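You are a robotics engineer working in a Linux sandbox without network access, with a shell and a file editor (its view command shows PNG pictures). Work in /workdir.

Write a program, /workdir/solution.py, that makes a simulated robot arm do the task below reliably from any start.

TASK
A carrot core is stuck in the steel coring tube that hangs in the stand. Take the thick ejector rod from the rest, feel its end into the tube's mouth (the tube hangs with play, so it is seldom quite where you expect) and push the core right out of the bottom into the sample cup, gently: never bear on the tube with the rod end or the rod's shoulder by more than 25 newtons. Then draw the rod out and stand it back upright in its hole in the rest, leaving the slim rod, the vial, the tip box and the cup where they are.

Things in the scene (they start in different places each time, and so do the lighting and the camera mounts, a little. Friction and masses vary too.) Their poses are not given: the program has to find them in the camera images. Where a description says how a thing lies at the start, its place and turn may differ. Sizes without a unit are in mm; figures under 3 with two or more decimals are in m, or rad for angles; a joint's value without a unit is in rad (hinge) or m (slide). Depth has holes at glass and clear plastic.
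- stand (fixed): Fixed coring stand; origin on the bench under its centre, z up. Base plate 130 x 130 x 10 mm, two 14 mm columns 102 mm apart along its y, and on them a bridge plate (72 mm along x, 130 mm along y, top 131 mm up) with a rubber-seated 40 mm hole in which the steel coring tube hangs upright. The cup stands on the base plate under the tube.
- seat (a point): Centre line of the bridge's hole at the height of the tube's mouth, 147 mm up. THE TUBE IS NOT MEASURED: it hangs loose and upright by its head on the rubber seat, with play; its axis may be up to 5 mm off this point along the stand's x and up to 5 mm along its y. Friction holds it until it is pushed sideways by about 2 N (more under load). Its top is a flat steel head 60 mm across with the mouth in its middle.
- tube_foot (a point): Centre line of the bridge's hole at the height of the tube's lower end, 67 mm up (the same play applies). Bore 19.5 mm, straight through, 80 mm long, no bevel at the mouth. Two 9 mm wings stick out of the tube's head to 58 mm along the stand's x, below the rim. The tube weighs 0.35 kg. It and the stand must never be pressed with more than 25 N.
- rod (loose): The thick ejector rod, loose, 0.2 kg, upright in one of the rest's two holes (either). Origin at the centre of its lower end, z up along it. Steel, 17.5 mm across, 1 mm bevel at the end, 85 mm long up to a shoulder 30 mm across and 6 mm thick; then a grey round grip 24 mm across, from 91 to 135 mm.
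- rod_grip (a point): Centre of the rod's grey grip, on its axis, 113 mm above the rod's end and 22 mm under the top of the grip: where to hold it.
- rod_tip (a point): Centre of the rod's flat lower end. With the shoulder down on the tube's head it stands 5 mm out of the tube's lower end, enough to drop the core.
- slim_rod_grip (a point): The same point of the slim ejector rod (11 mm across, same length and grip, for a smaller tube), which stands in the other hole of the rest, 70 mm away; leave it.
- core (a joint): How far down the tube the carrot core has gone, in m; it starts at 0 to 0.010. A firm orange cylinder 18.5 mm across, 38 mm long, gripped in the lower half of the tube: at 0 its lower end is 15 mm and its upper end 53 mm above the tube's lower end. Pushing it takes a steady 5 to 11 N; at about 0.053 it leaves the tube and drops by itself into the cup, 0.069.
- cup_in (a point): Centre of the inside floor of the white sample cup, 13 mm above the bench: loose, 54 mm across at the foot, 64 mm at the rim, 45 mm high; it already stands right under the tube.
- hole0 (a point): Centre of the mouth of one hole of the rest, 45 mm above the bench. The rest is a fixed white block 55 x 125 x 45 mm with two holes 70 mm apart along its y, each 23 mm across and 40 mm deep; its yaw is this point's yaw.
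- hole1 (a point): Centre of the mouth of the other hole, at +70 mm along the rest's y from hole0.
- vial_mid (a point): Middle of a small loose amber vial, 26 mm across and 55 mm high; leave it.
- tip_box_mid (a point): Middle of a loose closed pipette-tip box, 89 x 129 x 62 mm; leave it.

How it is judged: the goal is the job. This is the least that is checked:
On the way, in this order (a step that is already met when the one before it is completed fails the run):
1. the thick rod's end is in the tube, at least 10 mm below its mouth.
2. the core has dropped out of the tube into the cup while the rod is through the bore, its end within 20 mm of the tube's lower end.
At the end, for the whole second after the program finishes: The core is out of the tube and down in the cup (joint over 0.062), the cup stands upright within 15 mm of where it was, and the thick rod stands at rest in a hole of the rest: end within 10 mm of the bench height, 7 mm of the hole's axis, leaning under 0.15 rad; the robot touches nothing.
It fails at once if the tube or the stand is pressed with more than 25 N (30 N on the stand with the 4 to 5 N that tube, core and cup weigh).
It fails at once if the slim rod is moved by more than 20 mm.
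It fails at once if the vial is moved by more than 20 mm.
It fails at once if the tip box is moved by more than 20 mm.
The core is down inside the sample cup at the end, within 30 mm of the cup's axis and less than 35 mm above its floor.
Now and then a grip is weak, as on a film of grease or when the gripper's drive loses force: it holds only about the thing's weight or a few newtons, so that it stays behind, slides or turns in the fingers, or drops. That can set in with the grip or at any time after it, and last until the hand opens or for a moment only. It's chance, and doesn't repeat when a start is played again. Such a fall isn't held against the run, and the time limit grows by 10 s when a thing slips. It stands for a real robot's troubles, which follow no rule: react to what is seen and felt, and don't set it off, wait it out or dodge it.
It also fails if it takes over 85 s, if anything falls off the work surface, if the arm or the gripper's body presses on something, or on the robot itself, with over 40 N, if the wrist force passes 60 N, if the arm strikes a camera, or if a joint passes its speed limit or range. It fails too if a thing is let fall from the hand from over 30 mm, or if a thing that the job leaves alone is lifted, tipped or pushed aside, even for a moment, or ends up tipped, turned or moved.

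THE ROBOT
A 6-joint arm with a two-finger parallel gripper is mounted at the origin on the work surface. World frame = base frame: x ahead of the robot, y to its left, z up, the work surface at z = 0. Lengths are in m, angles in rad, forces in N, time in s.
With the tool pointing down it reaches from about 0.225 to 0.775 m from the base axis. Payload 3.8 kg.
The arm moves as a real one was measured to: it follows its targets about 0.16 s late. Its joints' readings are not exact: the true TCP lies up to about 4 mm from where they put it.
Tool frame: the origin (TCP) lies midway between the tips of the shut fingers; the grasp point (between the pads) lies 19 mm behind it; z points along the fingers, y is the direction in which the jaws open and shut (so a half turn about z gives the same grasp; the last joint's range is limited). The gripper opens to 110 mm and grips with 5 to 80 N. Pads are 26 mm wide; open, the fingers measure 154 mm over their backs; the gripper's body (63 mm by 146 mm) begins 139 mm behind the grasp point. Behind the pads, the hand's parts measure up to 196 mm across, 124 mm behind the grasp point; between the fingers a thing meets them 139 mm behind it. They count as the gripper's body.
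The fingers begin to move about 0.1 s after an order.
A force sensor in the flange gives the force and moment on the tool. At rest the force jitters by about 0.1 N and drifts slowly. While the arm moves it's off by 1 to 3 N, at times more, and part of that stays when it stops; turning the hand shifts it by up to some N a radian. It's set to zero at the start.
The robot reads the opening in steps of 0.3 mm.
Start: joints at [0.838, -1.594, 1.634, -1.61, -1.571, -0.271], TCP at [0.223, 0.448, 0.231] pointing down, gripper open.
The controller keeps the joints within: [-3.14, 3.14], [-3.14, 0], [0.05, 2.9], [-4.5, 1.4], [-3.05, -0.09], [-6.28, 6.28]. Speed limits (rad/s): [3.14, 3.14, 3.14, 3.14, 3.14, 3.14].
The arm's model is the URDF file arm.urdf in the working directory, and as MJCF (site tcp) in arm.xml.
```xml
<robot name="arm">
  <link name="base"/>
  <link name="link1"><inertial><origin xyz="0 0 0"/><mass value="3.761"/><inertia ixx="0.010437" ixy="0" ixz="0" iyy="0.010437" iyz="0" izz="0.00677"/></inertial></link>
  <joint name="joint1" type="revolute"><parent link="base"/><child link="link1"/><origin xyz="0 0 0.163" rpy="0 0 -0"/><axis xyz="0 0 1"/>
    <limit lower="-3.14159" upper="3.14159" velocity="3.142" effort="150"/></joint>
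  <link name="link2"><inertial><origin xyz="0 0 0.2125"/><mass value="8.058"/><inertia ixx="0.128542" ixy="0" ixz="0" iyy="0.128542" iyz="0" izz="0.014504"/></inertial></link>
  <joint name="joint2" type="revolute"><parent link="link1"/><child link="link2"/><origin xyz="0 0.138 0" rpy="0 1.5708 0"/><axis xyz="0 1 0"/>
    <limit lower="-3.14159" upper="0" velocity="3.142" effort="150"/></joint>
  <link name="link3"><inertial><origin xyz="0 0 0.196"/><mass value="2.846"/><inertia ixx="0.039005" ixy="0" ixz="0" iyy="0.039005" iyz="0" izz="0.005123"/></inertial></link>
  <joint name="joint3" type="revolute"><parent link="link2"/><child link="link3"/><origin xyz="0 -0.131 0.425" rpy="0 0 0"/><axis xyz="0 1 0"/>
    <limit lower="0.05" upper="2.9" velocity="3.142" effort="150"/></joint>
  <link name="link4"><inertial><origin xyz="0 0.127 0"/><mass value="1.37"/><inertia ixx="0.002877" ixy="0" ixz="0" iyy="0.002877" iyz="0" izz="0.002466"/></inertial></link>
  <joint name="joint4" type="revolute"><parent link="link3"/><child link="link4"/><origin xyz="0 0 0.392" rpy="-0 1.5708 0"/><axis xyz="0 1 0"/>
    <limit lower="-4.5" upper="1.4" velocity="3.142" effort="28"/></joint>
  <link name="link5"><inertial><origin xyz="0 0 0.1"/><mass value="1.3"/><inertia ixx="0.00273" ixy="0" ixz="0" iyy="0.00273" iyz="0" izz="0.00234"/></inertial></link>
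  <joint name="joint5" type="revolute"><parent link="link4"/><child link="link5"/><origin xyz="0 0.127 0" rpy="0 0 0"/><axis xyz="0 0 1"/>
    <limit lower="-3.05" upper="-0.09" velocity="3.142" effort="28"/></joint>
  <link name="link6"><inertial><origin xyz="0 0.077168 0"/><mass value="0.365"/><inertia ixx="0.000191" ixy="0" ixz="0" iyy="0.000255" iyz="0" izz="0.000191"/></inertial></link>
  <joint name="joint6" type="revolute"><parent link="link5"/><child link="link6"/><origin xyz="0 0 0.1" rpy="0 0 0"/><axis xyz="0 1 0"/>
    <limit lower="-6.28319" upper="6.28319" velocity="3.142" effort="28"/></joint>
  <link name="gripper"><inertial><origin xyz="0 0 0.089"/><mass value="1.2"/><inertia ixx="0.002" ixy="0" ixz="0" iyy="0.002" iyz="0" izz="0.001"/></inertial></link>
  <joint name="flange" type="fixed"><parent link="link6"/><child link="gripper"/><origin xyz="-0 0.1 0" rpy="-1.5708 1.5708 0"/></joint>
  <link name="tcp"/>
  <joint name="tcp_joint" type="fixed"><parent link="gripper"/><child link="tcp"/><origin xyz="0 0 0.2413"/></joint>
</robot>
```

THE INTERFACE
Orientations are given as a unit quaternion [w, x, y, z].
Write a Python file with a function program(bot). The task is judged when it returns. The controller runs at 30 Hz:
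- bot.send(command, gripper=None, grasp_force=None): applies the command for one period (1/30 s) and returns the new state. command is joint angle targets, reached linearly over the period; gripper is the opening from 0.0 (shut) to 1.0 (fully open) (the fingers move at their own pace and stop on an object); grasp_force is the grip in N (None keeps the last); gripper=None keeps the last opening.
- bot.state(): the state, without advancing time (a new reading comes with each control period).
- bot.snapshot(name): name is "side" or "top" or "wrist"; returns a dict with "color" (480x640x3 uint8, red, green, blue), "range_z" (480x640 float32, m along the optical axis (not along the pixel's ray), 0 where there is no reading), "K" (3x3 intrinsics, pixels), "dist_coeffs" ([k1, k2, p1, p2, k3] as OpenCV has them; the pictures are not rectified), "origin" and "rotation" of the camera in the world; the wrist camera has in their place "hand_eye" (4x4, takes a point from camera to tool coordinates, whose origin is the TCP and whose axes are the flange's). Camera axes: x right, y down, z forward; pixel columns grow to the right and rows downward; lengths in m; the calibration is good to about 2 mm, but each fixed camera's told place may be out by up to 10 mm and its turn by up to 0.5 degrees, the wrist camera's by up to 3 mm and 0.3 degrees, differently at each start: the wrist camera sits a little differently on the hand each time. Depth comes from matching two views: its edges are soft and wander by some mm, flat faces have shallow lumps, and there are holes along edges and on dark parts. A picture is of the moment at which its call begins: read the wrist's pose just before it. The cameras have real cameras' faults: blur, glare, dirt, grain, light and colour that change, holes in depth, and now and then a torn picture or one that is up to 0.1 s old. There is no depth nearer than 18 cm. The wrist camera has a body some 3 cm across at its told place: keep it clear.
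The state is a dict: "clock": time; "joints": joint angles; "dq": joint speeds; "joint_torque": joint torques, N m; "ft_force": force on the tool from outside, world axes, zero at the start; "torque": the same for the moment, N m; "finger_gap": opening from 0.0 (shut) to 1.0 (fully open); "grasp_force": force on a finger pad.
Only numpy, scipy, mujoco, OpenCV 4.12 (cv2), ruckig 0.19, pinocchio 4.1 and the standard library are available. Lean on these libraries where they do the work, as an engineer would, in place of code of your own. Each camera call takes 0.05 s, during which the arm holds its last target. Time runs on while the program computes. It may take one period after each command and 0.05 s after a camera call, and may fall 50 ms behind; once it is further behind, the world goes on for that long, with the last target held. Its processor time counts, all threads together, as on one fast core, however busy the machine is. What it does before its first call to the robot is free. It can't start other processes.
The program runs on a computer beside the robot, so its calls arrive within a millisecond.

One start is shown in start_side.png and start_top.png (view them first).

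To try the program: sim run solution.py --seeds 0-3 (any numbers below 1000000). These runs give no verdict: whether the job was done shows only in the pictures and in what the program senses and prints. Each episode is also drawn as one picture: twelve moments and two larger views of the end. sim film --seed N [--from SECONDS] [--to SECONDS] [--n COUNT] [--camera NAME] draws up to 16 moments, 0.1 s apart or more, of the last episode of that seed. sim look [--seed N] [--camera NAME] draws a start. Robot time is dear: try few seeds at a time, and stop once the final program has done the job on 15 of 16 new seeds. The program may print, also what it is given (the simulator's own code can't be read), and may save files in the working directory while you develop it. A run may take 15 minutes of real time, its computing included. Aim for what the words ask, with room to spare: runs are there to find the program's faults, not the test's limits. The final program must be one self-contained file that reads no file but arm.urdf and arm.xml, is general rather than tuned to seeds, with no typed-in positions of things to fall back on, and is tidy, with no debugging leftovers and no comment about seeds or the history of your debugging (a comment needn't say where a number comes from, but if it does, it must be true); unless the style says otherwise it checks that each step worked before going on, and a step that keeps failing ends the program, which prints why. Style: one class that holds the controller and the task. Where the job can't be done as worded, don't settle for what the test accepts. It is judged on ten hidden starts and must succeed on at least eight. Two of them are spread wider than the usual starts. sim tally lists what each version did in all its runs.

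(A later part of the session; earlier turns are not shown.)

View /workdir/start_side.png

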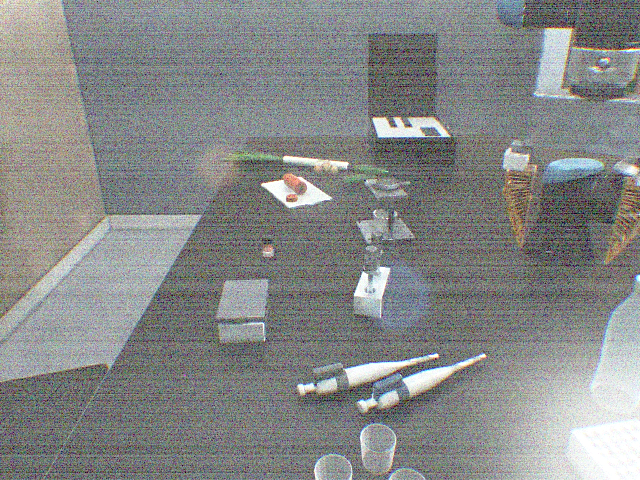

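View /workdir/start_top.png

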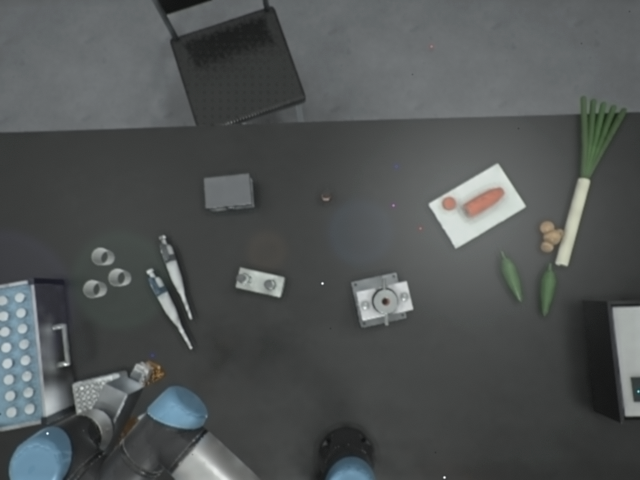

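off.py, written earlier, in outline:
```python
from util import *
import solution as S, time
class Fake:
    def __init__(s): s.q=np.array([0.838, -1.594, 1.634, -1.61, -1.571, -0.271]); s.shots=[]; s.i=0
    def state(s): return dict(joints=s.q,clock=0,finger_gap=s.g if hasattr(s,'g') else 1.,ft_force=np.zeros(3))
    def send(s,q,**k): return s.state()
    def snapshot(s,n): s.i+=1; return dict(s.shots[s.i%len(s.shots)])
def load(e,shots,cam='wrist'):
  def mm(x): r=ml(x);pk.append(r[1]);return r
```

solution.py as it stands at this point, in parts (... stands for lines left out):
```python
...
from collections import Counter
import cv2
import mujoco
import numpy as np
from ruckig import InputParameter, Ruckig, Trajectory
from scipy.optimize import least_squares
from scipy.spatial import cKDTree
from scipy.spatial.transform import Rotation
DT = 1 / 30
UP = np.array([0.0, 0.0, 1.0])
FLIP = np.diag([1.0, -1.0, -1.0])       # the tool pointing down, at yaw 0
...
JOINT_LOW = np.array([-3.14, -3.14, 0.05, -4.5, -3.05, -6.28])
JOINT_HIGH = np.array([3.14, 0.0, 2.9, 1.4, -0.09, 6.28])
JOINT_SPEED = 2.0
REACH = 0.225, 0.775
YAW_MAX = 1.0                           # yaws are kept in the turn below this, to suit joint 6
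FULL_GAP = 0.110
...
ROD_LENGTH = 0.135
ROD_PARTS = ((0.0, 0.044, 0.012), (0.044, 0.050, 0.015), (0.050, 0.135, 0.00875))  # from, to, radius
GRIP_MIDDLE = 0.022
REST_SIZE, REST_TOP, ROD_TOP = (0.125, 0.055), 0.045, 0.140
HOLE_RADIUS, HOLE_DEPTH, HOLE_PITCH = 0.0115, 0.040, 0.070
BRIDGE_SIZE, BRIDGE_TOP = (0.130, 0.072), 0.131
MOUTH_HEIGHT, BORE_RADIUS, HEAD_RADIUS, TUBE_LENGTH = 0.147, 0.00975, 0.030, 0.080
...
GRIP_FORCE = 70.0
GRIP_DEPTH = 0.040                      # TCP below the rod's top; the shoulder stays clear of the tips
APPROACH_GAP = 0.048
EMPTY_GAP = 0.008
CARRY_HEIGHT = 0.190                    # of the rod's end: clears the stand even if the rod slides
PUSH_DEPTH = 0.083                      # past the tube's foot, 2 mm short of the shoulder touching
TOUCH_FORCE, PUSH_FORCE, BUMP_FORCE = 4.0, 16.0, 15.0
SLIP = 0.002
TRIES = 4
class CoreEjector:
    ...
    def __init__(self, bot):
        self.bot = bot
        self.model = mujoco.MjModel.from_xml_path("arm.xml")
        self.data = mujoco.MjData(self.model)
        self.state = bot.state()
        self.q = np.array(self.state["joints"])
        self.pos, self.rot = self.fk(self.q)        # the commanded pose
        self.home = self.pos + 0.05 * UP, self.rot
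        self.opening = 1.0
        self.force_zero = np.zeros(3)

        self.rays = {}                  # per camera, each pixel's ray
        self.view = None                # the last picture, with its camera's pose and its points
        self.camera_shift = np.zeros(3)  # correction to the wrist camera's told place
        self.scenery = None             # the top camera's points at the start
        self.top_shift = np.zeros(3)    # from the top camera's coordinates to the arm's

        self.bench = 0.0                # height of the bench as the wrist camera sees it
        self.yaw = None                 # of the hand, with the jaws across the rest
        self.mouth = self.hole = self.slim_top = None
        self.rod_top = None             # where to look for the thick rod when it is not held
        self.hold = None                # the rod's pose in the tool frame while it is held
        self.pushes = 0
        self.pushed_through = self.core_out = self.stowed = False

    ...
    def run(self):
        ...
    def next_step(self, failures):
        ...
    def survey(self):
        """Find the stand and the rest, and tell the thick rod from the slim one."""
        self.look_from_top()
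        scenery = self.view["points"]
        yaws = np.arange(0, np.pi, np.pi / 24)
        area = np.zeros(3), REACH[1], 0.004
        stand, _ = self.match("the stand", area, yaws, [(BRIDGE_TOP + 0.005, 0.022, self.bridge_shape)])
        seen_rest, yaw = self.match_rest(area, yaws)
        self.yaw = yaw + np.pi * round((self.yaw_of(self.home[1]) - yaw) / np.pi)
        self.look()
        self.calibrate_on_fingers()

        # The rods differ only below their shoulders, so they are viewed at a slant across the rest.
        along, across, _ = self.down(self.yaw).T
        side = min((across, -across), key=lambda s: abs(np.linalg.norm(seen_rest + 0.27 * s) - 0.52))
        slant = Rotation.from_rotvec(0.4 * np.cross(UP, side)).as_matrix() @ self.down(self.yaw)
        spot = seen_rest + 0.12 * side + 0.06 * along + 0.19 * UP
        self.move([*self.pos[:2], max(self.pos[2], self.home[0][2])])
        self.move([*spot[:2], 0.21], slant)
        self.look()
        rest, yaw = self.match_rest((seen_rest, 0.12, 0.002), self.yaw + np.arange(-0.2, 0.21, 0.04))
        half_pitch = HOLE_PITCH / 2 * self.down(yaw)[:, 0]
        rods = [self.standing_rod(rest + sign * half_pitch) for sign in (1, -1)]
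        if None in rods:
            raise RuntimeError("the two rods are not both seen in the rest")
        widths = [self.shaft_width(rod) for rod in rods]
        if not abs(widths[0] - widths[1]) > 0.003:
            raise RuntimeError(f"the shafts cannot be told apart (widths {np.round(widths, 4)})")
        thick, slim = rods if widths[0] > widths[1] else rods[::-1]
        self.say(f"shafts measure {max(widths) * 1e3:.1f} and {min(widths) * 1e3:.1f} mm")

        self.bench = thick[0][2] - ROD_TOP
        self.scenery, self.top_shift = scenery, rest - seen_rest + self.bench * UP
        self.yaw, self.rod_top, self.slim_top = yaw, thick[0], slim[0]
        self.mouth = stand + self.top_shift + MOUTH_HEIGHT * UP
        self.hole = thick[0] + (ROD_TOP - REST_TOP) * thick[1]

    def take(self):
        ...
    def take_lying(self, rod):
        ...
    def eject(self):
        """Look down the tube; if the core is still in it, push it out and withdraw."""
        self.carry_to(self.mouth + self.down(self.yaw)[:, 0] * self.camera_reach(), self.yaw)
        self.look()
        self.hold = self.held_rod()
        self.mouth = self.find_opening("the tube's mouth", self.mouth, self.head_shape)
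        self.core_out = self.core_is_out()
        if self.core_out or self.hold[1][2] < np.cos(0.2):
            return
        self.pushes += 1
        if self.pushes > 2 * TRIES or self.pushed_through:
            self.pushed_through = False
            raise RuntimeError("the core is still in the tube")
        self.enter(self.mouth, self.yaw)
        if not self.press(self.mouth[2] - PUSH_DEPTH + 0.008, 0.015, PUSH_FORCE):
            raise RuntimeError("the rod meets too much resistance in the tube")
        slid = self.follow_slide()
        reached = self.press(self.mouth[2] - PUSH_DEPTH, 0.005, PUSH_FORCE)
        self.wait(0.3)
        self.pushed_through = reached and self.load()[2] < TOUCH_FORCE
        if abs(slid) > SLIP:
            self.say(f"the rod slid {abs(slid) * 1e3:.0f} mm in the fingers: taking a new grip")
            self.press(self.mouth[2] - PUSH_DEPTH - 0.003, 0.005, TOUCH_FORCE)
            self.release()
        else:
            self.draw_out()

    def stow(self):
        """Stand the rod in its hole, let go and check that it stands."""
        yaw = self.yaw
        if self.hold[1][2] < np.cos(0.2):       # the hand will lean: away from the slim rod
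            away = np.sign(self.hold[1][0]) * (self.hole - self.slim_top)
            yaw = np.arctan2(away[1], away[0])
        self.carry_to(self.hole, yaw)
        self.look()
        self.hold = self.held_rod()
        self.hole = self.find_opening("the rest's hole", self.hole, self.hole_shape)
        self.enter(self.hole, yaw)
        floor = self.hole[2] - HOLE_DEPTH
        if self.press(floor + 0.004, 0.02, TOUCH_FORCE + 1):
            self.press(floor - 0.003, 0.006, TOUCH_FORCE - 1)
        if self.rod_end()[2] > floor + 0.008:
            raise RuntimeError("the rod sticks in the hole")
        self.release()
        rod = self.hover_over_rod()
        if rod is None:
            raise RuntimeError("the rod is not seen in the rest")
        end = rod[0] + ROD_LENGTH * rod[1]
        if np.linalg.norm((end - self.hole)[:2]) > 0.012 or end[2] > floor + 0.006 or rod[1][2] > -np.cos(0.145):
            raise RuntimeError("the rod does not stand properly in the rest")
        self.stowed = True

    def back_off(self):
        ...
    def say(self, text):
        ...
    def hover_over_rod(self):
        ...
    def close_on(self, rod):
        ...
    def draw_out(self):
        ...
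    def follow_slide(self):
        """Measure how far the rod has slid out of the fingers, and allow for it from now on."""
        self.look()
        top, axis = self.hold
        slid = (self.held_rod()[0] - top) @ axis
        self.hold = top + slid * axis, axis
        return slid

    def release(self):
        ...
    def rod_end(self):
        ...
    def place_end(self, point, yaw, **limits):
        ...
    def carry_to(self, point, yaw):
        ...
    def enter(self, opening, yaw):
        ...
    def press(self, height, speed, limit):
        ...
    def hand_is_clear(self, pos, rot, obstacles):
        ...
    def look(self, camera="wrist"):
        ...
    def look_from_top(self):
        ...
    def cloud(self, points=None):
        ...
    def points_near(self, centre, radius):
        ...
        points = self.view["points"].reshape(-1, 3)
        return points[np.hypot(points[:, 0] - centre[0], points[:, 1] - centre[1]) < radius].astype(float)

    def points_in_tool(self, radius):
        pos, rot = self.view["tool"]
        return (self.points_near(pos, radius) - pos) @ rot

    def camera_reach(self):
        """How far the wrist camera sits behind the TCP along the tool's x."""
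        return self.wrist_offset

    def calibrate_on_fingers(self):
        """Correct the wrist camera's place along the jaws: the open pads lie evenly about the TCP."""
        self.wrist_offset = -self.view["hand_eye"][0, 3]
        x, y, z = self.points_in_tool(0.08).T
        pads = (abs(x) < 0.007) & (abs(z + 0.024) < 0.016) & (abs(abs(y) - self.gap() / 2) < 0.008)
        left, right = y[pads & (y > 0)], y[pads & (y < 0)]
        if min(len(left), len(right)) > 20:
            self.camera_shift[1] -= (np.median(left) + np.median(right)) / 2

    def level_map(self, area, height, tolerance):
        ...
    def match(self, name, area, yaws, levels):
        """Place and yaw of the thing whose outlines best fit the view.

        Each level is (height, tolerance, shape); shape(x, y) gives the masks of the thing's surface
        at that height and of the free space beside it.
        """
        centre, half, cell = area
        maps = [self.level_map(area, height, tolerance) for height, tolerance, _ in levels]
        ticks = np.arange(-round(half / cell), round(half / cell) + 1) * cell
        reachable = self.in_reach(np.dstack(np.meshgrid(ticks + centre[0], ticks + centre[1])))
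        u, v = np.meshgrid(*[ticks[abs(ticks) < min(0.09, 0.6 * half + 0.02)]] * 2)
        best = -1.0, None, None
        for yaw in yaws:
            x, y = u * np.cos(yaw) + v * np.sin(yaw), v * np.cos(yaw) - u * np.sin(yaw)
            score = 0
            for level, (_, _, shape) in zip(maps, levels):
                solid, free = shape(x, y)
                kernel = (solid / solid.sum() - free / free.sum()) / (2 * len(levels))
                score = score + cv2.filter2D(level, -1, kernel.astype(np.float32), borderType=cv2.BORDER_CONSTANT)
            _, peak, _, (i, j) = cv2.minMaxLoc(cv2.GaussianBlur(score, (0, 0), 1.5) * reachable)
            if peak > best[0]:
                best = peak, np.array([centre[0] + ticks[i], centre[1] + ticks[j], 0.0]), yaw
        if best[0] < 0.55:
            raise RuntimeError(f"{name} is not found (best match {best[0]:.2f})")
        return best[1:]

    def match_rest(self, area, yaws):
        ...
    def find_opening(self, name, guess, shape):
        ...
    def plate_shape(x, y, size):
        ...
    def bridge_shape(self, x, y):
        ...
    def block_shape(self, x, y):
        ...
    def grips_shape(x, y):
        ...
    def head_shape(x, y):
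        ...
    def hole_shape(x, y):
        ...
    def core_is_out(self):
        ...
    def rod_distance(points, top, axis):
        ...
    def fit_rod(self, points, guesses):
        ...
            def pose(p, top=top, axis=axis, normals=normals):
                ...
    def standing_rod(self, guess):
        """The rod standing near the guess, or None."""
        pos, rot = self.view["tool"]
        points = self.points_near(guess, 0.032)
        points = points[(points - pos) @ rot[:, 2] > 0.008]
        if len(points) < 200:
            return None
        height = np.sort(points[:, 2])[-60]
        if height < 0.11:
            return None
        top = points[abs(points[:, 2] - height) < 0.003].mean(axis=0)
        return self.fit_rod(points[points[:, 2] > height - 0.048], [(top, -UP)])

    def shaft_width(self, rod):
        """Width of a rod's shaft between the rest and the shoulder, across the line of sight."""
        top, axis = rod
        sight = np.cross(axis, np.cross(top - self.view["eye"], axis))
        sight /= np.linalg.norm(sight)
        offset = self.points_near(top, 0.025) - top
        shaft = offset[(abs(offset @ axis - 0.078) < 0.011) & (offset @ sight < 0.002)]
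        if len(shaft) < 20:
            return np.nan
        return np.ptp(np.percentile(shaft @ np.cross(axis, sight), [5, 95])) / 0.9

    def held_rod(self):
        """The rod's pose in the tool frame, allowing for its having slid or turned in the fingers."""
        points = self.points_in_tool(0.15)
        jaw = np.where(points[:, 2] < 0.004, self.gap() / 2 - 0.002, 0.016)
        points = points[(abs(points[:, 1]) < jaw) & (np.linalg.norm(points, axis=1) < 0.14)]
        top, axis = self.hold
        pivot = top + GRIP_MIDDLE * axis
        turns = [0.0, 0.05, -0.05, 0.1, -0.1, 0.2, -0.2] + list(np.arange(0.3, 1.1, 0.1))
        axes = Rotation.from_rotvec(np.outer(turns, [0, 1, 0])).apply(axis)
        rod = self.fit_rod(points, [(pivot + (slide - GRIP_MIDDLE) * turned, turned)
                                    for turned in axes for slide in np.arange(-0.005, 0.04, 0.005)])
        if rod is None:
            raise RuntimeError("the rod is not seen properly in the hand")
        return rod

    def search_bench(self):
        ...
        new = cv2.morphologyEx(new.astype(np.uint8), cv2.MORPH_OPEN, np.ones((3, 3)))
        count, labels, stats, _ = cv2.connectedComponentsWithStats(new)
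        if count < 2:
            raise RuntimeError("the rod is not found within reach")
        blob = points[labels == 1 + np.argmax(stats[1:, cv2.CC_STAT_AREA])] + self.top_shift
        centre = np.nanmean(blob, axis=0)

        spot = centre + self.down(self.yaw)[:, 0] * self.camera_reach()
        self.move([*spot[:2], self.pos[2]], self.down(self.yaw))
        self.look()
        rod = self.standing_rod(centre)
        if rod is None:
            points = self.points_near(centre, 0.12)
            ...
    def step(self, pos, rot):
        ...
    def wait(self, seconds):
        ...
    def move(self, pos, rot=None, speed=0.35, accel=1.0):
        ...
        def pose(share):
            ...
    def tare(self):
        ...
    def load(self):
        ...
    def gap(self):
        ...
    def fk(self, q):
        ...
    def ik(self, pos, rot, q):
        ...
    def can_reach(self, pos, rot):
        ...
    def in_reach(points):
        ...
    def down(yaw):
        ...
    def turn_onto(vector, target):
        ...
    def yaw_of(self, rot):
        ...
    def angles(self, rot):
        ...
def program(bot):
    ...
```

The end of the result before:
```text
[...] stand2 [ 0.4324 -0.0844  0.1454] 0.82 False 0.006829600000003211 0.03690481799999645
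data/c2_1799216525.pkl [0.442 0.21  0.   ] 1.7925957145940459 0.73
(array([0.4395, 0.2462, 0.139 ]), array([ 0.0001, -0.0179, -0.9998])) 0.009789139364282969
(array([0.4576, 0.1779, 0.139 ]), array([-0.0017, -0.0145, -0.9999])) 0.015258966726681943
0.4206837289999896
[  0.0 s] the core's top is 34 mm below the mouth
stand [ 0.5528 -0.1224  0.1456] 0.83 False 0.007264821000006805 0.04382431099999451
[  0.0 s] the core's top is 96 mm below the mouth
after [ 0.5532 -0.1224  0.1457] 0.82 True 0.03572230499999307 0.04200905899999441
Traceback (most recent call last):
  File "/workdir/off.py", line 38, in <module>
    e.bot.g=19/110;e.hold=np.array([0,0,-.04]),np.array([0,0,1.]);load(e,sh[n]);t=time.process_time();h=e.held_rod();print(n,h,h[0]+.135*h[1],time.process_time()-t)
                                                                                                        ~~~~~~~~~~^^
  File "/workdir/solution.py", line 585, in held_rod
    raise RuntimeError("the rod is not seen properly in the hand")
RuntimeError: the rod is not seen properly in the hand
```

```bash
cd /workdir; cat > off2.py <<'E'
from off import *
e=S.CoreEjector(Fake())
sh=pickle.load(open('data/c1_1799216137.pkl','rb'))[0];load(e,sh['obl'])
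b=[]
for c in([0.6028, 0.2543],[0.6047, 0.183]):
    P=e.cloud().astype(float);P[:,:2]-=c
    v=np.r_[c-e.view['eye'][:2],0];v/=np.linalg.norm(v);P=P@np.c_[v,np.cross([0,0,1],v),[0,0,1]]
    P=P[np.hypot(P[:,0],P[:,1])<.03]
    b+=[scat(P[abs(P[:,1])<.004],0,2,0,80,flip=-1),scat(P[P[:,0]<.002],1,2,0,80,flip=-1),scat(P[(P[:,2]>.052)&(P[:,2]<.075)],0,1,0,0)]
cv2.imwrite('v.png',np.hstack(b))
sh=pickle.load(open('data/c2_1799216525.pkl','rb'))[0]
rd=S.CoreEjector.rod_distance;last=[]
def r2(p,t,a): last[:]=[p,t,a];return rd(p,t,a)
e.rod_distance=r2
for n in('held0','held1','held2','stand','over','in','after'):
    e.bot.g=19/110;e.hold=np.array([0,0,-.04]),np.array([0,0,1.]);load(e,sh[n]);t=time.process_time()
    try:h=e.held_rod()
    except RuntimeError: print('fail')
    d=abs(rd(*last));print(n,last[1],last[2],last[1]+.135*last[2],[(d<k).sum() for k in(.001,.0015,.003,.006)],time.process_time()-t)
E
python off2.py
```

View /workdir/v.png

```text
held0 [ 0.001   0.0004 -0.0412] [-0.0051 -0.0028  1.    ] [0.0003 0.     0.0938] [np.int64(1482), np.int64(1609), np.int64(1716), np.int64(1900)] 0.0603163930000008
held1 [ 0.0009  0.0006 -0.0412] [-0.0017 -0.0061  1.    ] [ 0.0006 -0.0002  0.0938] [np.int64(1512), np.int64(1634), np.int64(1698), np.int64(1737)] 0.037152674999999746
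held2 [ 0.001   0.0006 -0.0411] [-0.0013 -0.0102  0.9999] [ 0.0008 -0.0008  0.0939] [np.int64(1473), np.int64(1602), np.int64(1664), np.int64(1689)] 0.03915131699999996
stand [ 0.0008  0.001  -0.0411] [-0.0005 -0.0088  1.    ] [ 0.0007 -0.0002  0.0939] [np.int64(1468), np.int64(1591), np.int64(1648), np.int64(1678)] 0.03967207699999875
over [ 0.0007  0.0008 -0.0411] [-0.001  -0.0108  0.9999] [ 0.0006 -0.0007  0.0938] [np.int64(1471), np.int64(1615), np.int64(1683), np.int64(1716)] 0.04197471800000052
in [ 0.0008  0.0003 -0.046 ] [-0.0129  0.0078  0.9999] [-0.0009  0.0013  0.089 ] [np.int64(1473), np.int64(1595), np.int64(1697), np.int64(1838)] 0.058018743999999955
after [ 0.0006  0.0001 -0.0448] [-0.0024 -0.0062  1.    ] [ 0.0003 -0.0007  0.0902] [np.int64(1550), np.int64(1671), np.int64(1725), np.int64(1762)] 0.04468696300000019
```

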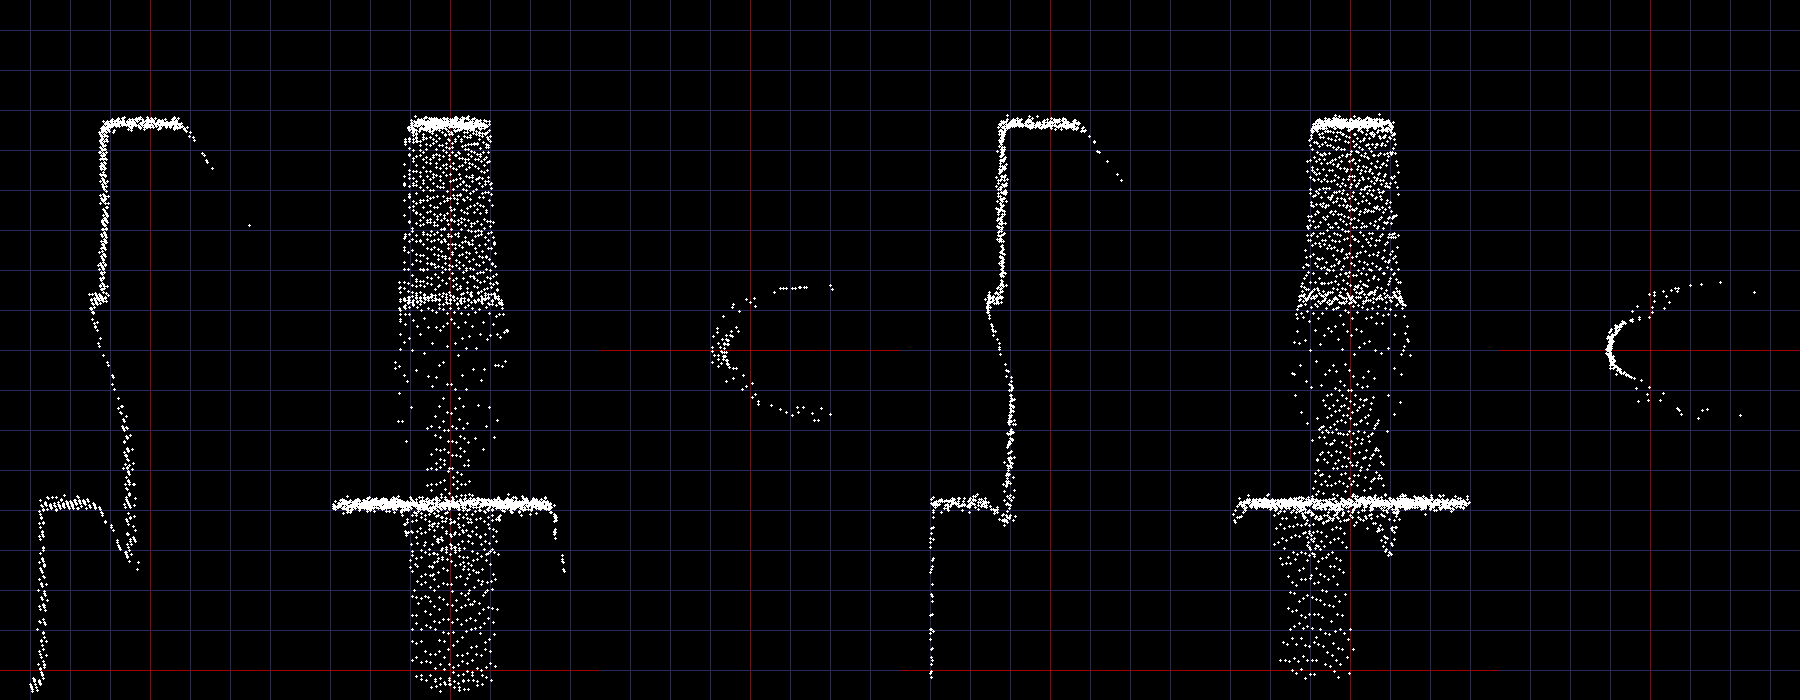

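```bash
cd /workdir; cat > off2.py <<'E'
from off import *
e=S.CoreEjector(Fake())
sh=pickle.load(open('data/c2_1799216525.pkl','rb'))[0]
rd=S.CoreEjector.rod_distance;last=[]
def r2(p,t,a): last[:]=[p,t,a];return rd(p,t,a)
e.rod_distance=r2
for n in('held0','held1','held2','stand','over','in','after'):
  for s in sh[n]:
    e.bot.g=19/110;e.hold=np.array([0,0,-.04]),np.array([0,0,1.]);load(e,[s]);t=time.process_time()
    try:h=e.held_rod()
    except RuntimeError: print('fail')
    d=abs(rd(*last));print(n,last[1],last[2],last[1]+.135*last[2],[int((d<k).sum()) for k in(.001,.0015,.003,.006)],time.process_time()-t)
E
python off2.py
```

```text
held0 [ 0.001   0.0004 -0.0412] [-0.0051 -0.0028  1.    ] [0.0003 0.     0.0938] [1482, 1609, 1716, 1900] 0.11808142799999999
fail
held0 [ 0.0026  0.0004 -0.0409] [-0.1861 -0.0057  0.9825] [-0.0225 -0.0003  0.0917] [980, 1348, 1842, 2380] 0.06300872499999954
held1 [ 0.0007  0.0001 -0.0412] [ 0.004  -0.0023  1.    ] [ 0.0012 -0.0002  0.0938] [1536, 1672, 1723, 1767] 0.04318900200000009
held1 [ 0.0009  0.0006 -0.0412] [-0.0017 -0.0061  1.    ] [ 0.0006 -0.0002  0.0938] [1512, 1634, 1698, 1737] 0.04181259799999992
held2 [ 0.001   0.0006 -0.0411] [-0.0013 -0.0102  0.9999] [ 0.0008 -0.0008  0.0939] [1473, 1602, 1664, 1689] 0.036871119999998925
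held2 [ 0.0008  0.0007 -0.0411] [-0.0004 -0.0109  0.9999] [ 0.0008 -0.0008  0.0939] [1456, 1584, 1642, 1665] 0.03590057400000113
stand [ 0.0011  0.0005 -0.041 ] [-0.0024 -0.0093  1.    ] [ 0.0008 -0.0007  0.094 ] [1440, 1568, 1636, 1658] 0.04182758299999989
stand [ 0.0008  0.001  -0.0411] [-0.0005 -0.0088  1.    ] [ 0.0007 -0.0002  0.0939] [1468, 1591, 1648, 1678] 0.03971767400000026
over [ 0.0007  0.0008 -0.0411] [-0.001  -0.0108  0.9999] [ 0.0006 -0.0007  0.0938] [1471, 1615, 1683, 1716] 0.040760157999999436
over [ 0.0009  0.0002 -0.041 ] [-0.0026 -0.0046  1.    ] [ 0.0006 -0.0004  0.094 ] [1491, 1624, 1681, 1724] 0.042331958000000114
in [ 0.0009 -0.0001 -0.0461] [-0.0207  0.0205  0.9996] [-0.0018  0.0027  0.0888] [1466, 1609, 1714, 1851] 0.06488478500000028
in [ 0.0008  0.0003 -0.046 ] [-0.0129  0.0078  0.9999] [-0.0009  0.0013  0.089 ] [1473, 1595, 1697, 1838] 0.060637595999999405
after [ 0.0006  0.0001 -0.0448] [-0.0024 -0.0062  1.    ] [ 0.0003 -0.0007  0.0902] [1550, 1671, 1725, 1762] 0.0350462389999997
after [ 0.0007  0.0003 -0.0448] [-0.0007 -0.0037  1.    ] [ 0.0006 -0.0002  0.0902] [1542, 1672, 1721, 1753] 0.03257145300000097
```

```bash
cd /workdir; python - <<'E'
s=open('solution.py').read()
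def rep(a,b):
    global s
    assert s.count(a)==1,(a,s.count(a)); s=s.replace(a,b)
rep("np.pi / 24)","np.pi / 16)")
rep("best[0] < 0.55","best[0] < 0.45")
rep("abs(np.linalg.norm(seen_rest + 0.27 * s) - 0.52))","abs(np.linalg.norm(seen_rest + 0.33 * s) - 0.55))")
rep("Rotation.from_rotvec(0.4 * np.cross(UP, side))","Rotation.from_rotvec(0.55 * np.cross(UP, side))")
rep("spot = seen_rest + 0.12 * side + 0.06 * along + 0.19 * UP","spot = seen_rest + 0.15 * side + self.camera_reach * along + 0.2 * UP")
rep("self.move([*spot[:2], 0.21], slant)","self.move(spot, slant)")
rep("(abs(offset @ axis - 0.078) < 0.011)","(abs(offset @ axis - 0.082) < 0.009)")
rep("if not abs(widths[0] - widths[1]) > 0.003:","if not (abs(widths[0] - widths[1]) > 0.003 and min(widths) < 0.0135 < max(widths)):")
rep('''    def camera_reach(self):
        """How far the wrist camera sits behind the TCP along the tool's x."""
        return self.wrist_offset

''','')
rep("self.wrist_offset = -","self.camera_reach = -")
s=s.replace("self.camera_reach()","self.camera_reach")
rep("        self.scenery = None ","        self.camera_reach = None        # how far it sits behind the TCP along the tool's x\n        self.scenery = None ")
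rep("slid = (self.held_rod()[0] - top) @ axis","slid = (self.held_rod(turns=[0.0])[0] - top) @ axis")
rep("def held_rod(self):","def held_rod(self, turns=(0.0, 0.05, -0.05, 0.1, -0.1, -0.2, *np.arange(0.2, 1.1, 0.1))):")
rep("        turns = [0.0, 0.05, -0.05, 0.1, -0.1, 0.2, -0.2] + list(np.arange(0.3, 1.1, 0.1))\n","")
rep('''        return self.fit_rod(points[points[:, 2] > height - 0.048], [(top, -UP)])
''','''        rod = self.fit_rod(points[points[:, 2] > height - 0.048], [(top, -UP)])
        if rod is not None and rod[1][2] < -np.cos(0.04):      # a lean this small is measuring error
            return rod[0], -UP
        return rod
''')
rep("-np.cos(0.145)","-np.cos(0.12)")
open('solution.py','w').write(s)
E
cat > dev.py <<'E'
import pickle,time,os
exec(open('/workdir/solution.py').read())
np.set_printoptions(precision=1,suppress=True,linewidth=160)
class Dev(CoreEjector):
    def __init__(s,bot):
        s.log=[];s.views=[];s.phase='';super().__init__(bot)
    def step(s,p,r):
        try: super().step(p,r)
        finally:
            st=s.state;s.log.append((st['clock'],*p,*st['ft_force'],*st['torque'],st['finger_gap'],st['grasp_force']))
    def look(s,camera='wrist'):
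        super().look(camera);s.views.append((s.state['clock'],camera,dict(s.view),s.hold,s.gap()))
    def held_rod(s,**k):
        h=super().held_rod(**k);s.say(f'  held top {h[0]*1e3} end {(h[0]+.135*h[1])*1e3} gap {s.gap()*1e3:.1f}');return h
    def find_opening(s,n,g,sh):
        o=super().find_opening(n,g,sh);s.say(f'  {n} {o*1e3} moved {(o-g)*1e3}');return o
    def press(s,h,v,l):
        n=len(s.log);r=super().press(h,v,l);F=np.array(s.log[n-1:])[:,4:7]-s.force_zero
        s.say(f'  press {r} left {(s.rod_end()[2]-h)*1e3:.1f} fz max {F[:,2].max():.1f} med {np.median(F[:,2]):.1f} last {F[-1,2]:.1f} side {np.hypot(F[:,0],F[:,1]).max():.1f}');return r
    def hover_over_rod(s):
        r=super().hover_over_rod();s.say(f'  hover {None if r is None else (r[0]*1e3,r[1]*100)}');return r
def go(bot,C):
    e=C(bot)
    try:e.run()
    finally:
        n=f'data/r_{time.time():.2f}.pkl';print(n,'camshift',e.camera_shift*1e3)
        pickle.dump((np.array(e.log),e.views,e.camera_shift),open(n,'wb'))
def program(bot): go(bot,Dev)
E
sim run dev.py --seeds 0-3
```

```text
seed 0: stopped at 42.35 s: the program stopped with an error, or used up its computing time (42.35 s, 2.13 s of it while the program computed)
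  peaks (forces smoothed over 0.04 s; joint_speed as a share of its limit): {'wrist_N': 4.12, 'joint_speed': 0.49}
  printed:
    Traceback (most recent call last):
      File "/workdir/dev.py", line 28, in program
        def program(bot): go(bot,Dev)
                          ~~^^^^^^^^^
      File "/workdir/dev.py", line 27, in go
        pickle.dump((np.array(e.log),e.views,e.camera_shift),open(n,'wb'))
        ~~~~~~~~~~~^^^^^^^^^^^^^^^^^^^^^^^^^^^^^^^^^^^^^^^^^^^^^^^^^^^^^^^
    OSError: [Errno 27] File too large
    [  4.8 s] shafts measure 17.6 and 11.9 mm
    [  6.4 s]   hover (array([629.8, 165.7, 137. ]), array([  -0.,   -0., -100.]))
    [  9.3 s]   held top [ -0.3  -0.2 -28.4] end [ -1.    0.9 106.5] gap 21.7
    [ 11.0 s] take failed: the grip is weak: the rod stayed 12 mm behind
    [ 11.7 s]   hover (array([630. , 165.6, 137. ]), array([  -0.,   -0., -100.]))
    [ 14.5 s]   held top [ -0.5   0.1 -38.1] end [-0.6  0.4 96.9] gap 18.4
    [ 18.2 s]   held top [ -0.4  -0.2 -38.2] end [-0.5 -0.2 96.8] gap 18.4
    [ 18.2 s]   the tube's mouth [558.8 -76.  143.8] moved [12.8 -2.   1.3]
    [ 18.2 s] the core's top is 33 mm below the mouth
    [ 21.3 s]   press True left 0.0 fz max 1.8 med -0.0 last 0.2 side 1.1
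    [ 22.3 s]   press True left 0.0 fz max 0.7 med 0.1 last 0.3 side 1.2
    [ 26.3 s]   press True left 0.0 fz max 2.7 med 1.9 last 1.8 side 1.6
    [ 26.6 s]   held top [ -0.5  -0.5 -38.1] end [-1.   2.3 96.8] gap 18.4
    [ 28.4 s]   press True left 0.0 fz max 1.8 med 0.4 last 0.2 side 1.9
    [ 29.4 s]   held top [  0.1  -1.  -38. ] end [-7.4 11.2 96.2] gap 18.4
    [ 31.9 s]   held top [ -0.5  -0.4 -38.2] end [-0.4 -0.1 96.8] gap 18.4
    [ 31.9 s]   the tube's mouth [559.2 -76.4 143.9] moved [ 0.4 -0.4  0.1]
    [ 31.9 s] the core's top is 97 mm below the mouth
    [ 34.1 s]   held top [ -0.6  -0.5 -38.1] end [-0.3 -0.3 96.9] gap 18.4
    [ 34.1 s]   the rest's hole [628.5 167.7  41.3] moved [-3.2  1.2  0.8]
    [ 37.3 s]   press True left 0.0 fz max 0.3 med -0.3 last -0.3 side 0.5
    [ 38.3 s]   press True left 0.0 fz max 0.1 med -0.3 last -0.7 side 0.6
    [ 39.4 s]   press True left -0.0 fz max -0.1 med -0.5 last -0.1 side 0.9
    [ 40.1 s]   press False left 4.0 fz max 5.9 med -0.4 last 5.9 side 1.2
    [ 42.1 s]   hover (array([628.6, 167. , 137.1]), array([  -0.,   -0., -100.]))
    [ 42.1 s] done: the core is in the cup and the rod stands in the rest
    data/r_1799217544.27.pkl camshift [0.  0.7 0. ]
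seed 1: ran (39.26 s, 2.27 s of it while the program computed)
  peaks (forces smoothed over 0.04 s; joint_speed as a share of its limit): {'wrist_N': 3.26, 'joint_speed': 0.61}
  printed:
    [  4.9 s] shafts measure 18.4 and 9.7 mm
    [  6.5 s]   hover (array([564.5, 256.7, 137.9]), array([  -0.,   -0., -100.]))
    [  9.5 s]   held top [ -0.4  -0.1 -40. ] end [-0.8  0.3 95. ] gap 20.3
    [ 13.4 s]   held top [ -0.7  -0.2 -40.1] end [-0.1 -0.2 94.9] gap 20.3
    [ 13.4 s]   the tube's mouth [434.8 -84.4 145.4] moved [ 0.8 -2.4  0.7]
    [ 13.4 s] the core's top is 32 mm below the mouth
    [ 16.4 s]   press True left 0.0 fz max 0.2 med -0.1 last -0.1 side 0.7
    [ 17.4 s]   press True left 0.0 fz max 0.5 med 0.0 last -0.1 side 0.8
    [ 21.4 s]   press True left 0.0 fz max 2.4 med 1.6 last 1.5 side 1.1
    [ 21.7 s]   held top [ -0.5  -0.4 -40.1] end [-1.   0.3 94.9] gap 20.3
    [ 23.4 s]   press True left -0.0 fz max 2.1 med 0.7 last -0.1 side 1.0
    [ 24.5 s]   held top [ -0.3  -0.3 -40. ] end [-1.4  0.9 94.9] gap 20.3
    [ 26.9 s]   held top [ -0.6   0.  -40. ] end [-0.3 -0.5 95. ] gap 20.3
    [ 26.9 s]   the tube's mouth [434.4 -84.4 145.4] moved [-0.4  0.  -0. ]
    [ 26.9 s] the core's top is 96 mm below the mouth
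    [ 29.2 s]   held top [ -0.5  -0.3 -40. ] end [-0.5 -0.  95. ] gap 20.3
    [ 29.2 s]   the rest's hole [563.6 257.4  43. ] moved [-1.6  0.4  0.2]
    [ 32.4 s]   press True left 0.0 fz max 0.4 med -0.0 last -0.1 side 0.6
    [ 33.4 s]   press True left 0.0 fz max 0.5 med 0.1 last 0.0 side 0.5
    [ 34.5 s]   press True left -0.0 fz max 0.3 med 0.0 last 0.1 side 0.9
    [ 35.3 s]   press False left 2.9 fz max 5.2 med 0.1 last 5.2 side 0.7
    [ 37.4 s]   hover (array([563.9, 257.2, 137.8]), array([  -0.,   -0., -100.]))
    [ 37.4 s] done: the core is in the cup and the rod stands in the rest
    data/r_1799217427.50.pkl camshift [ 0.  -2.1  0. ]
seed 2: ran (38.03 s, 1.25 s of it while the program computed)
  peaks (forces smoothed over 0.04 s; joint_speed as a share of its limit): {'wrist_N': 3.57, 'joint_speed': 0.51}
  printed:
    [  4.2 s] shafts measure 17.0 and 11.0 mm
    [  5.7 s]   hover (array([603.4, 183.9, 136.6]), array([  -0.,   -0., -100.]))
    [  8.6 s]   held top [ -0.3  -0.6 -40. ] end [-0.6  0.7 94.9] gap 20.6
    [ 12.5 s]   held top [ -0.3  -0.8 -40.1] end [-0.4  0.8 94.9] gap 20.6
    [ 12.5 s]   the tube's mouth [ 524.  -145.6  143.8] moved [ 2.  -5.6 -0.1]
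    [ 12.5 s] the core's top is 30 mm below the mouth
    [ 15.5 s]   press True left 0.0 fz max 0.6 med -0.0 last 0.6 side 0.6
    [ 16.5 s]   press True left 0.0 fz max 0.8 med 0.3 last 0.2 side 0.8
    [ 20.5 s]   press True left -0.0 fz max 3.1 med 2.3 last 2.4 side 1.3
    [ 20.8 s]   held top [ -0.2  -0.4 -40.1] end [-0.3  0.1 94.9] gap 20.6
    [ 22.6 s]   press True left 0.0 fz max 2.4 med 0.4 last 0.3 side 0.9
    [ 23.7 s]   held top [ -0.4  -1.  -40.1] end [-0.1  0.8 94.9] gap 20.6
    [ 26.1 s]   held top [ -0.2  -0.6 -40.1] end [-0.3  0.6 94.9] gap 20.6
    [ 26.1 s]   the tube's mouth [ 524.8 -145.2  143.8] moved [ 0.8  0.4 -0. ]
    [ 26.1 s] the core's top is 96 mm below the mouth
    [ 28.5 s]   held top [ -0.3  -0.5 -40.1] end [-0.3  0.5 94.9] gap 20.6
    [ 28.5 s]   the rest's hole [603.8 185.1  41.3] moved [-0.8  1.2 -0.6]
    [ 31.6 s]   press True left 0.0 fz max 0.3 med -0.1 last -0.1 side 0.6
    [ 32.6 s]   press True left 0.0 fz max 0.2 med -0.1 last -0.2 side 0.8
    [ 33.7 s]   press True left -0.0 fz max 0.2 med -0.0 last 0.1 side 0.8
    [ 34.5 s]   press False left 3.3 fz max 5.1 med -0.1 last 5.1 side 1.0
    [ 36.6 s]   hover (array([604.3, 184.9, 136.6]), array([  -0.,   -0., -100.]))
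    [ 36.6 s] done: the core is in the cup and the rod stands in the rest
    data/r_1799217423.96.pkl camshift [0.  0.6 0. ]
seed 3: ran (40.65 s, 2.37 s of it while the program computed)
  peaks (forces smoothed over 0.04 s; joint_speed as a share of its limit): {'wrist_N': 4.74, 'joint_speed': 0.5}
  printed:
    [  5.9 s] shafts measure 17.2 and 10.1 mm
    [  8.0 s]   hover (array([458.2, 177.4, 138.9]), array([  -0.,   -0., -100.]))
    [ 10.9 s]   held top [ -0.3   0.8 -40. ] end [-1.2 -0.1 95. ] gap 20.3
    [ 14.7 s]   held top [ -0.4   0.6 -40. ] end [-0.4  0.5 95. ] gap 20.3
    [ 14.7 s]   the tube's mouth [ 552.4 -122.8  145.7] moved [-7.6 -6.8 -0.8]
    [ 14.7 s] the core's top is 34 mm below the mouth
    [ 17.8 s]   press True left 0.0 fz max 0.5 med 0.1 last 0.1 side 0.6
    [ 18.8 s]   press True left 0.0 fz max 0.5 med 0.1 last -0.2 side 0.8
    [ 22.8 s]   press True left 0.0 fz max 2.6 med 1.6 last 1.9 side 1.0
    [ 23.1 s]   held top [ -0.3   0.5 -40. ] end [-1.1  1.9 95. ] gap 20.3
    [ 24.9 s]   press True left 0.0 fz max 1.8 med 0.5 last 0.2 side 1.3
    [ 25.9 s]   held top [  0.2  -0.2 -39.9] end [-6.5  8.3 94.6] gap 20.3
    [ 28.4 s]   held top [ -0.4   0.6 -40. ] end [-0.5  0.7 95. ] gap 20.3
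    [ 28.4 s]   the tube's mouth [ 552.4 -122.8  145.7] moved [ 0.   0.  -0.1]
    [ 28.4 s] the core's top is 96 mm below the mouth
    [ 30.6 s]   held top [ -0.4   0.2 -40. ] end [-0.4  1.  95. ] gap 20.3
    [ 30.6 s]   the rest's hole [456.5 178.4  44. ] moved [ 0.4  2.  -0.5]
    [ 33.9 s]   press True left 0.0 fz max 0.4 med -0.1 last -0.2 side 0.9
    [ 34.9 s]   press True left 0.0 fz max 0.2 med -0.2 last -0.2 side 0.9
    [ 35.9 s]   press True left -0.0 fz max 0.8 med 0.0 last 0.8 side 0.7
    [ 36.8 s]   press False left 3.0 fz max 6.3 med -0.0 last 6.3 side 1.0
    [ 38.9 s]   hover (array([458. , 178.4, 139. ]), array([  -0.,   -0., -100.]))
    [ 38.9 s] done: the core is in the cup and the rod stands in the rest
    data/r_1799217427.76.pkl camshift [0.  0.2 0. ]
seed 0 drawn, picture: /workdir/pics/film_13_0.png
seed 1 drawn, picture: /workdir/pics/film_13_1.png
seed 2 drawn, picture: /workdir/pics/film_13_2.png
seed 3 drawn, picture: /workdir/pics/film_13_3.png
4 run
```

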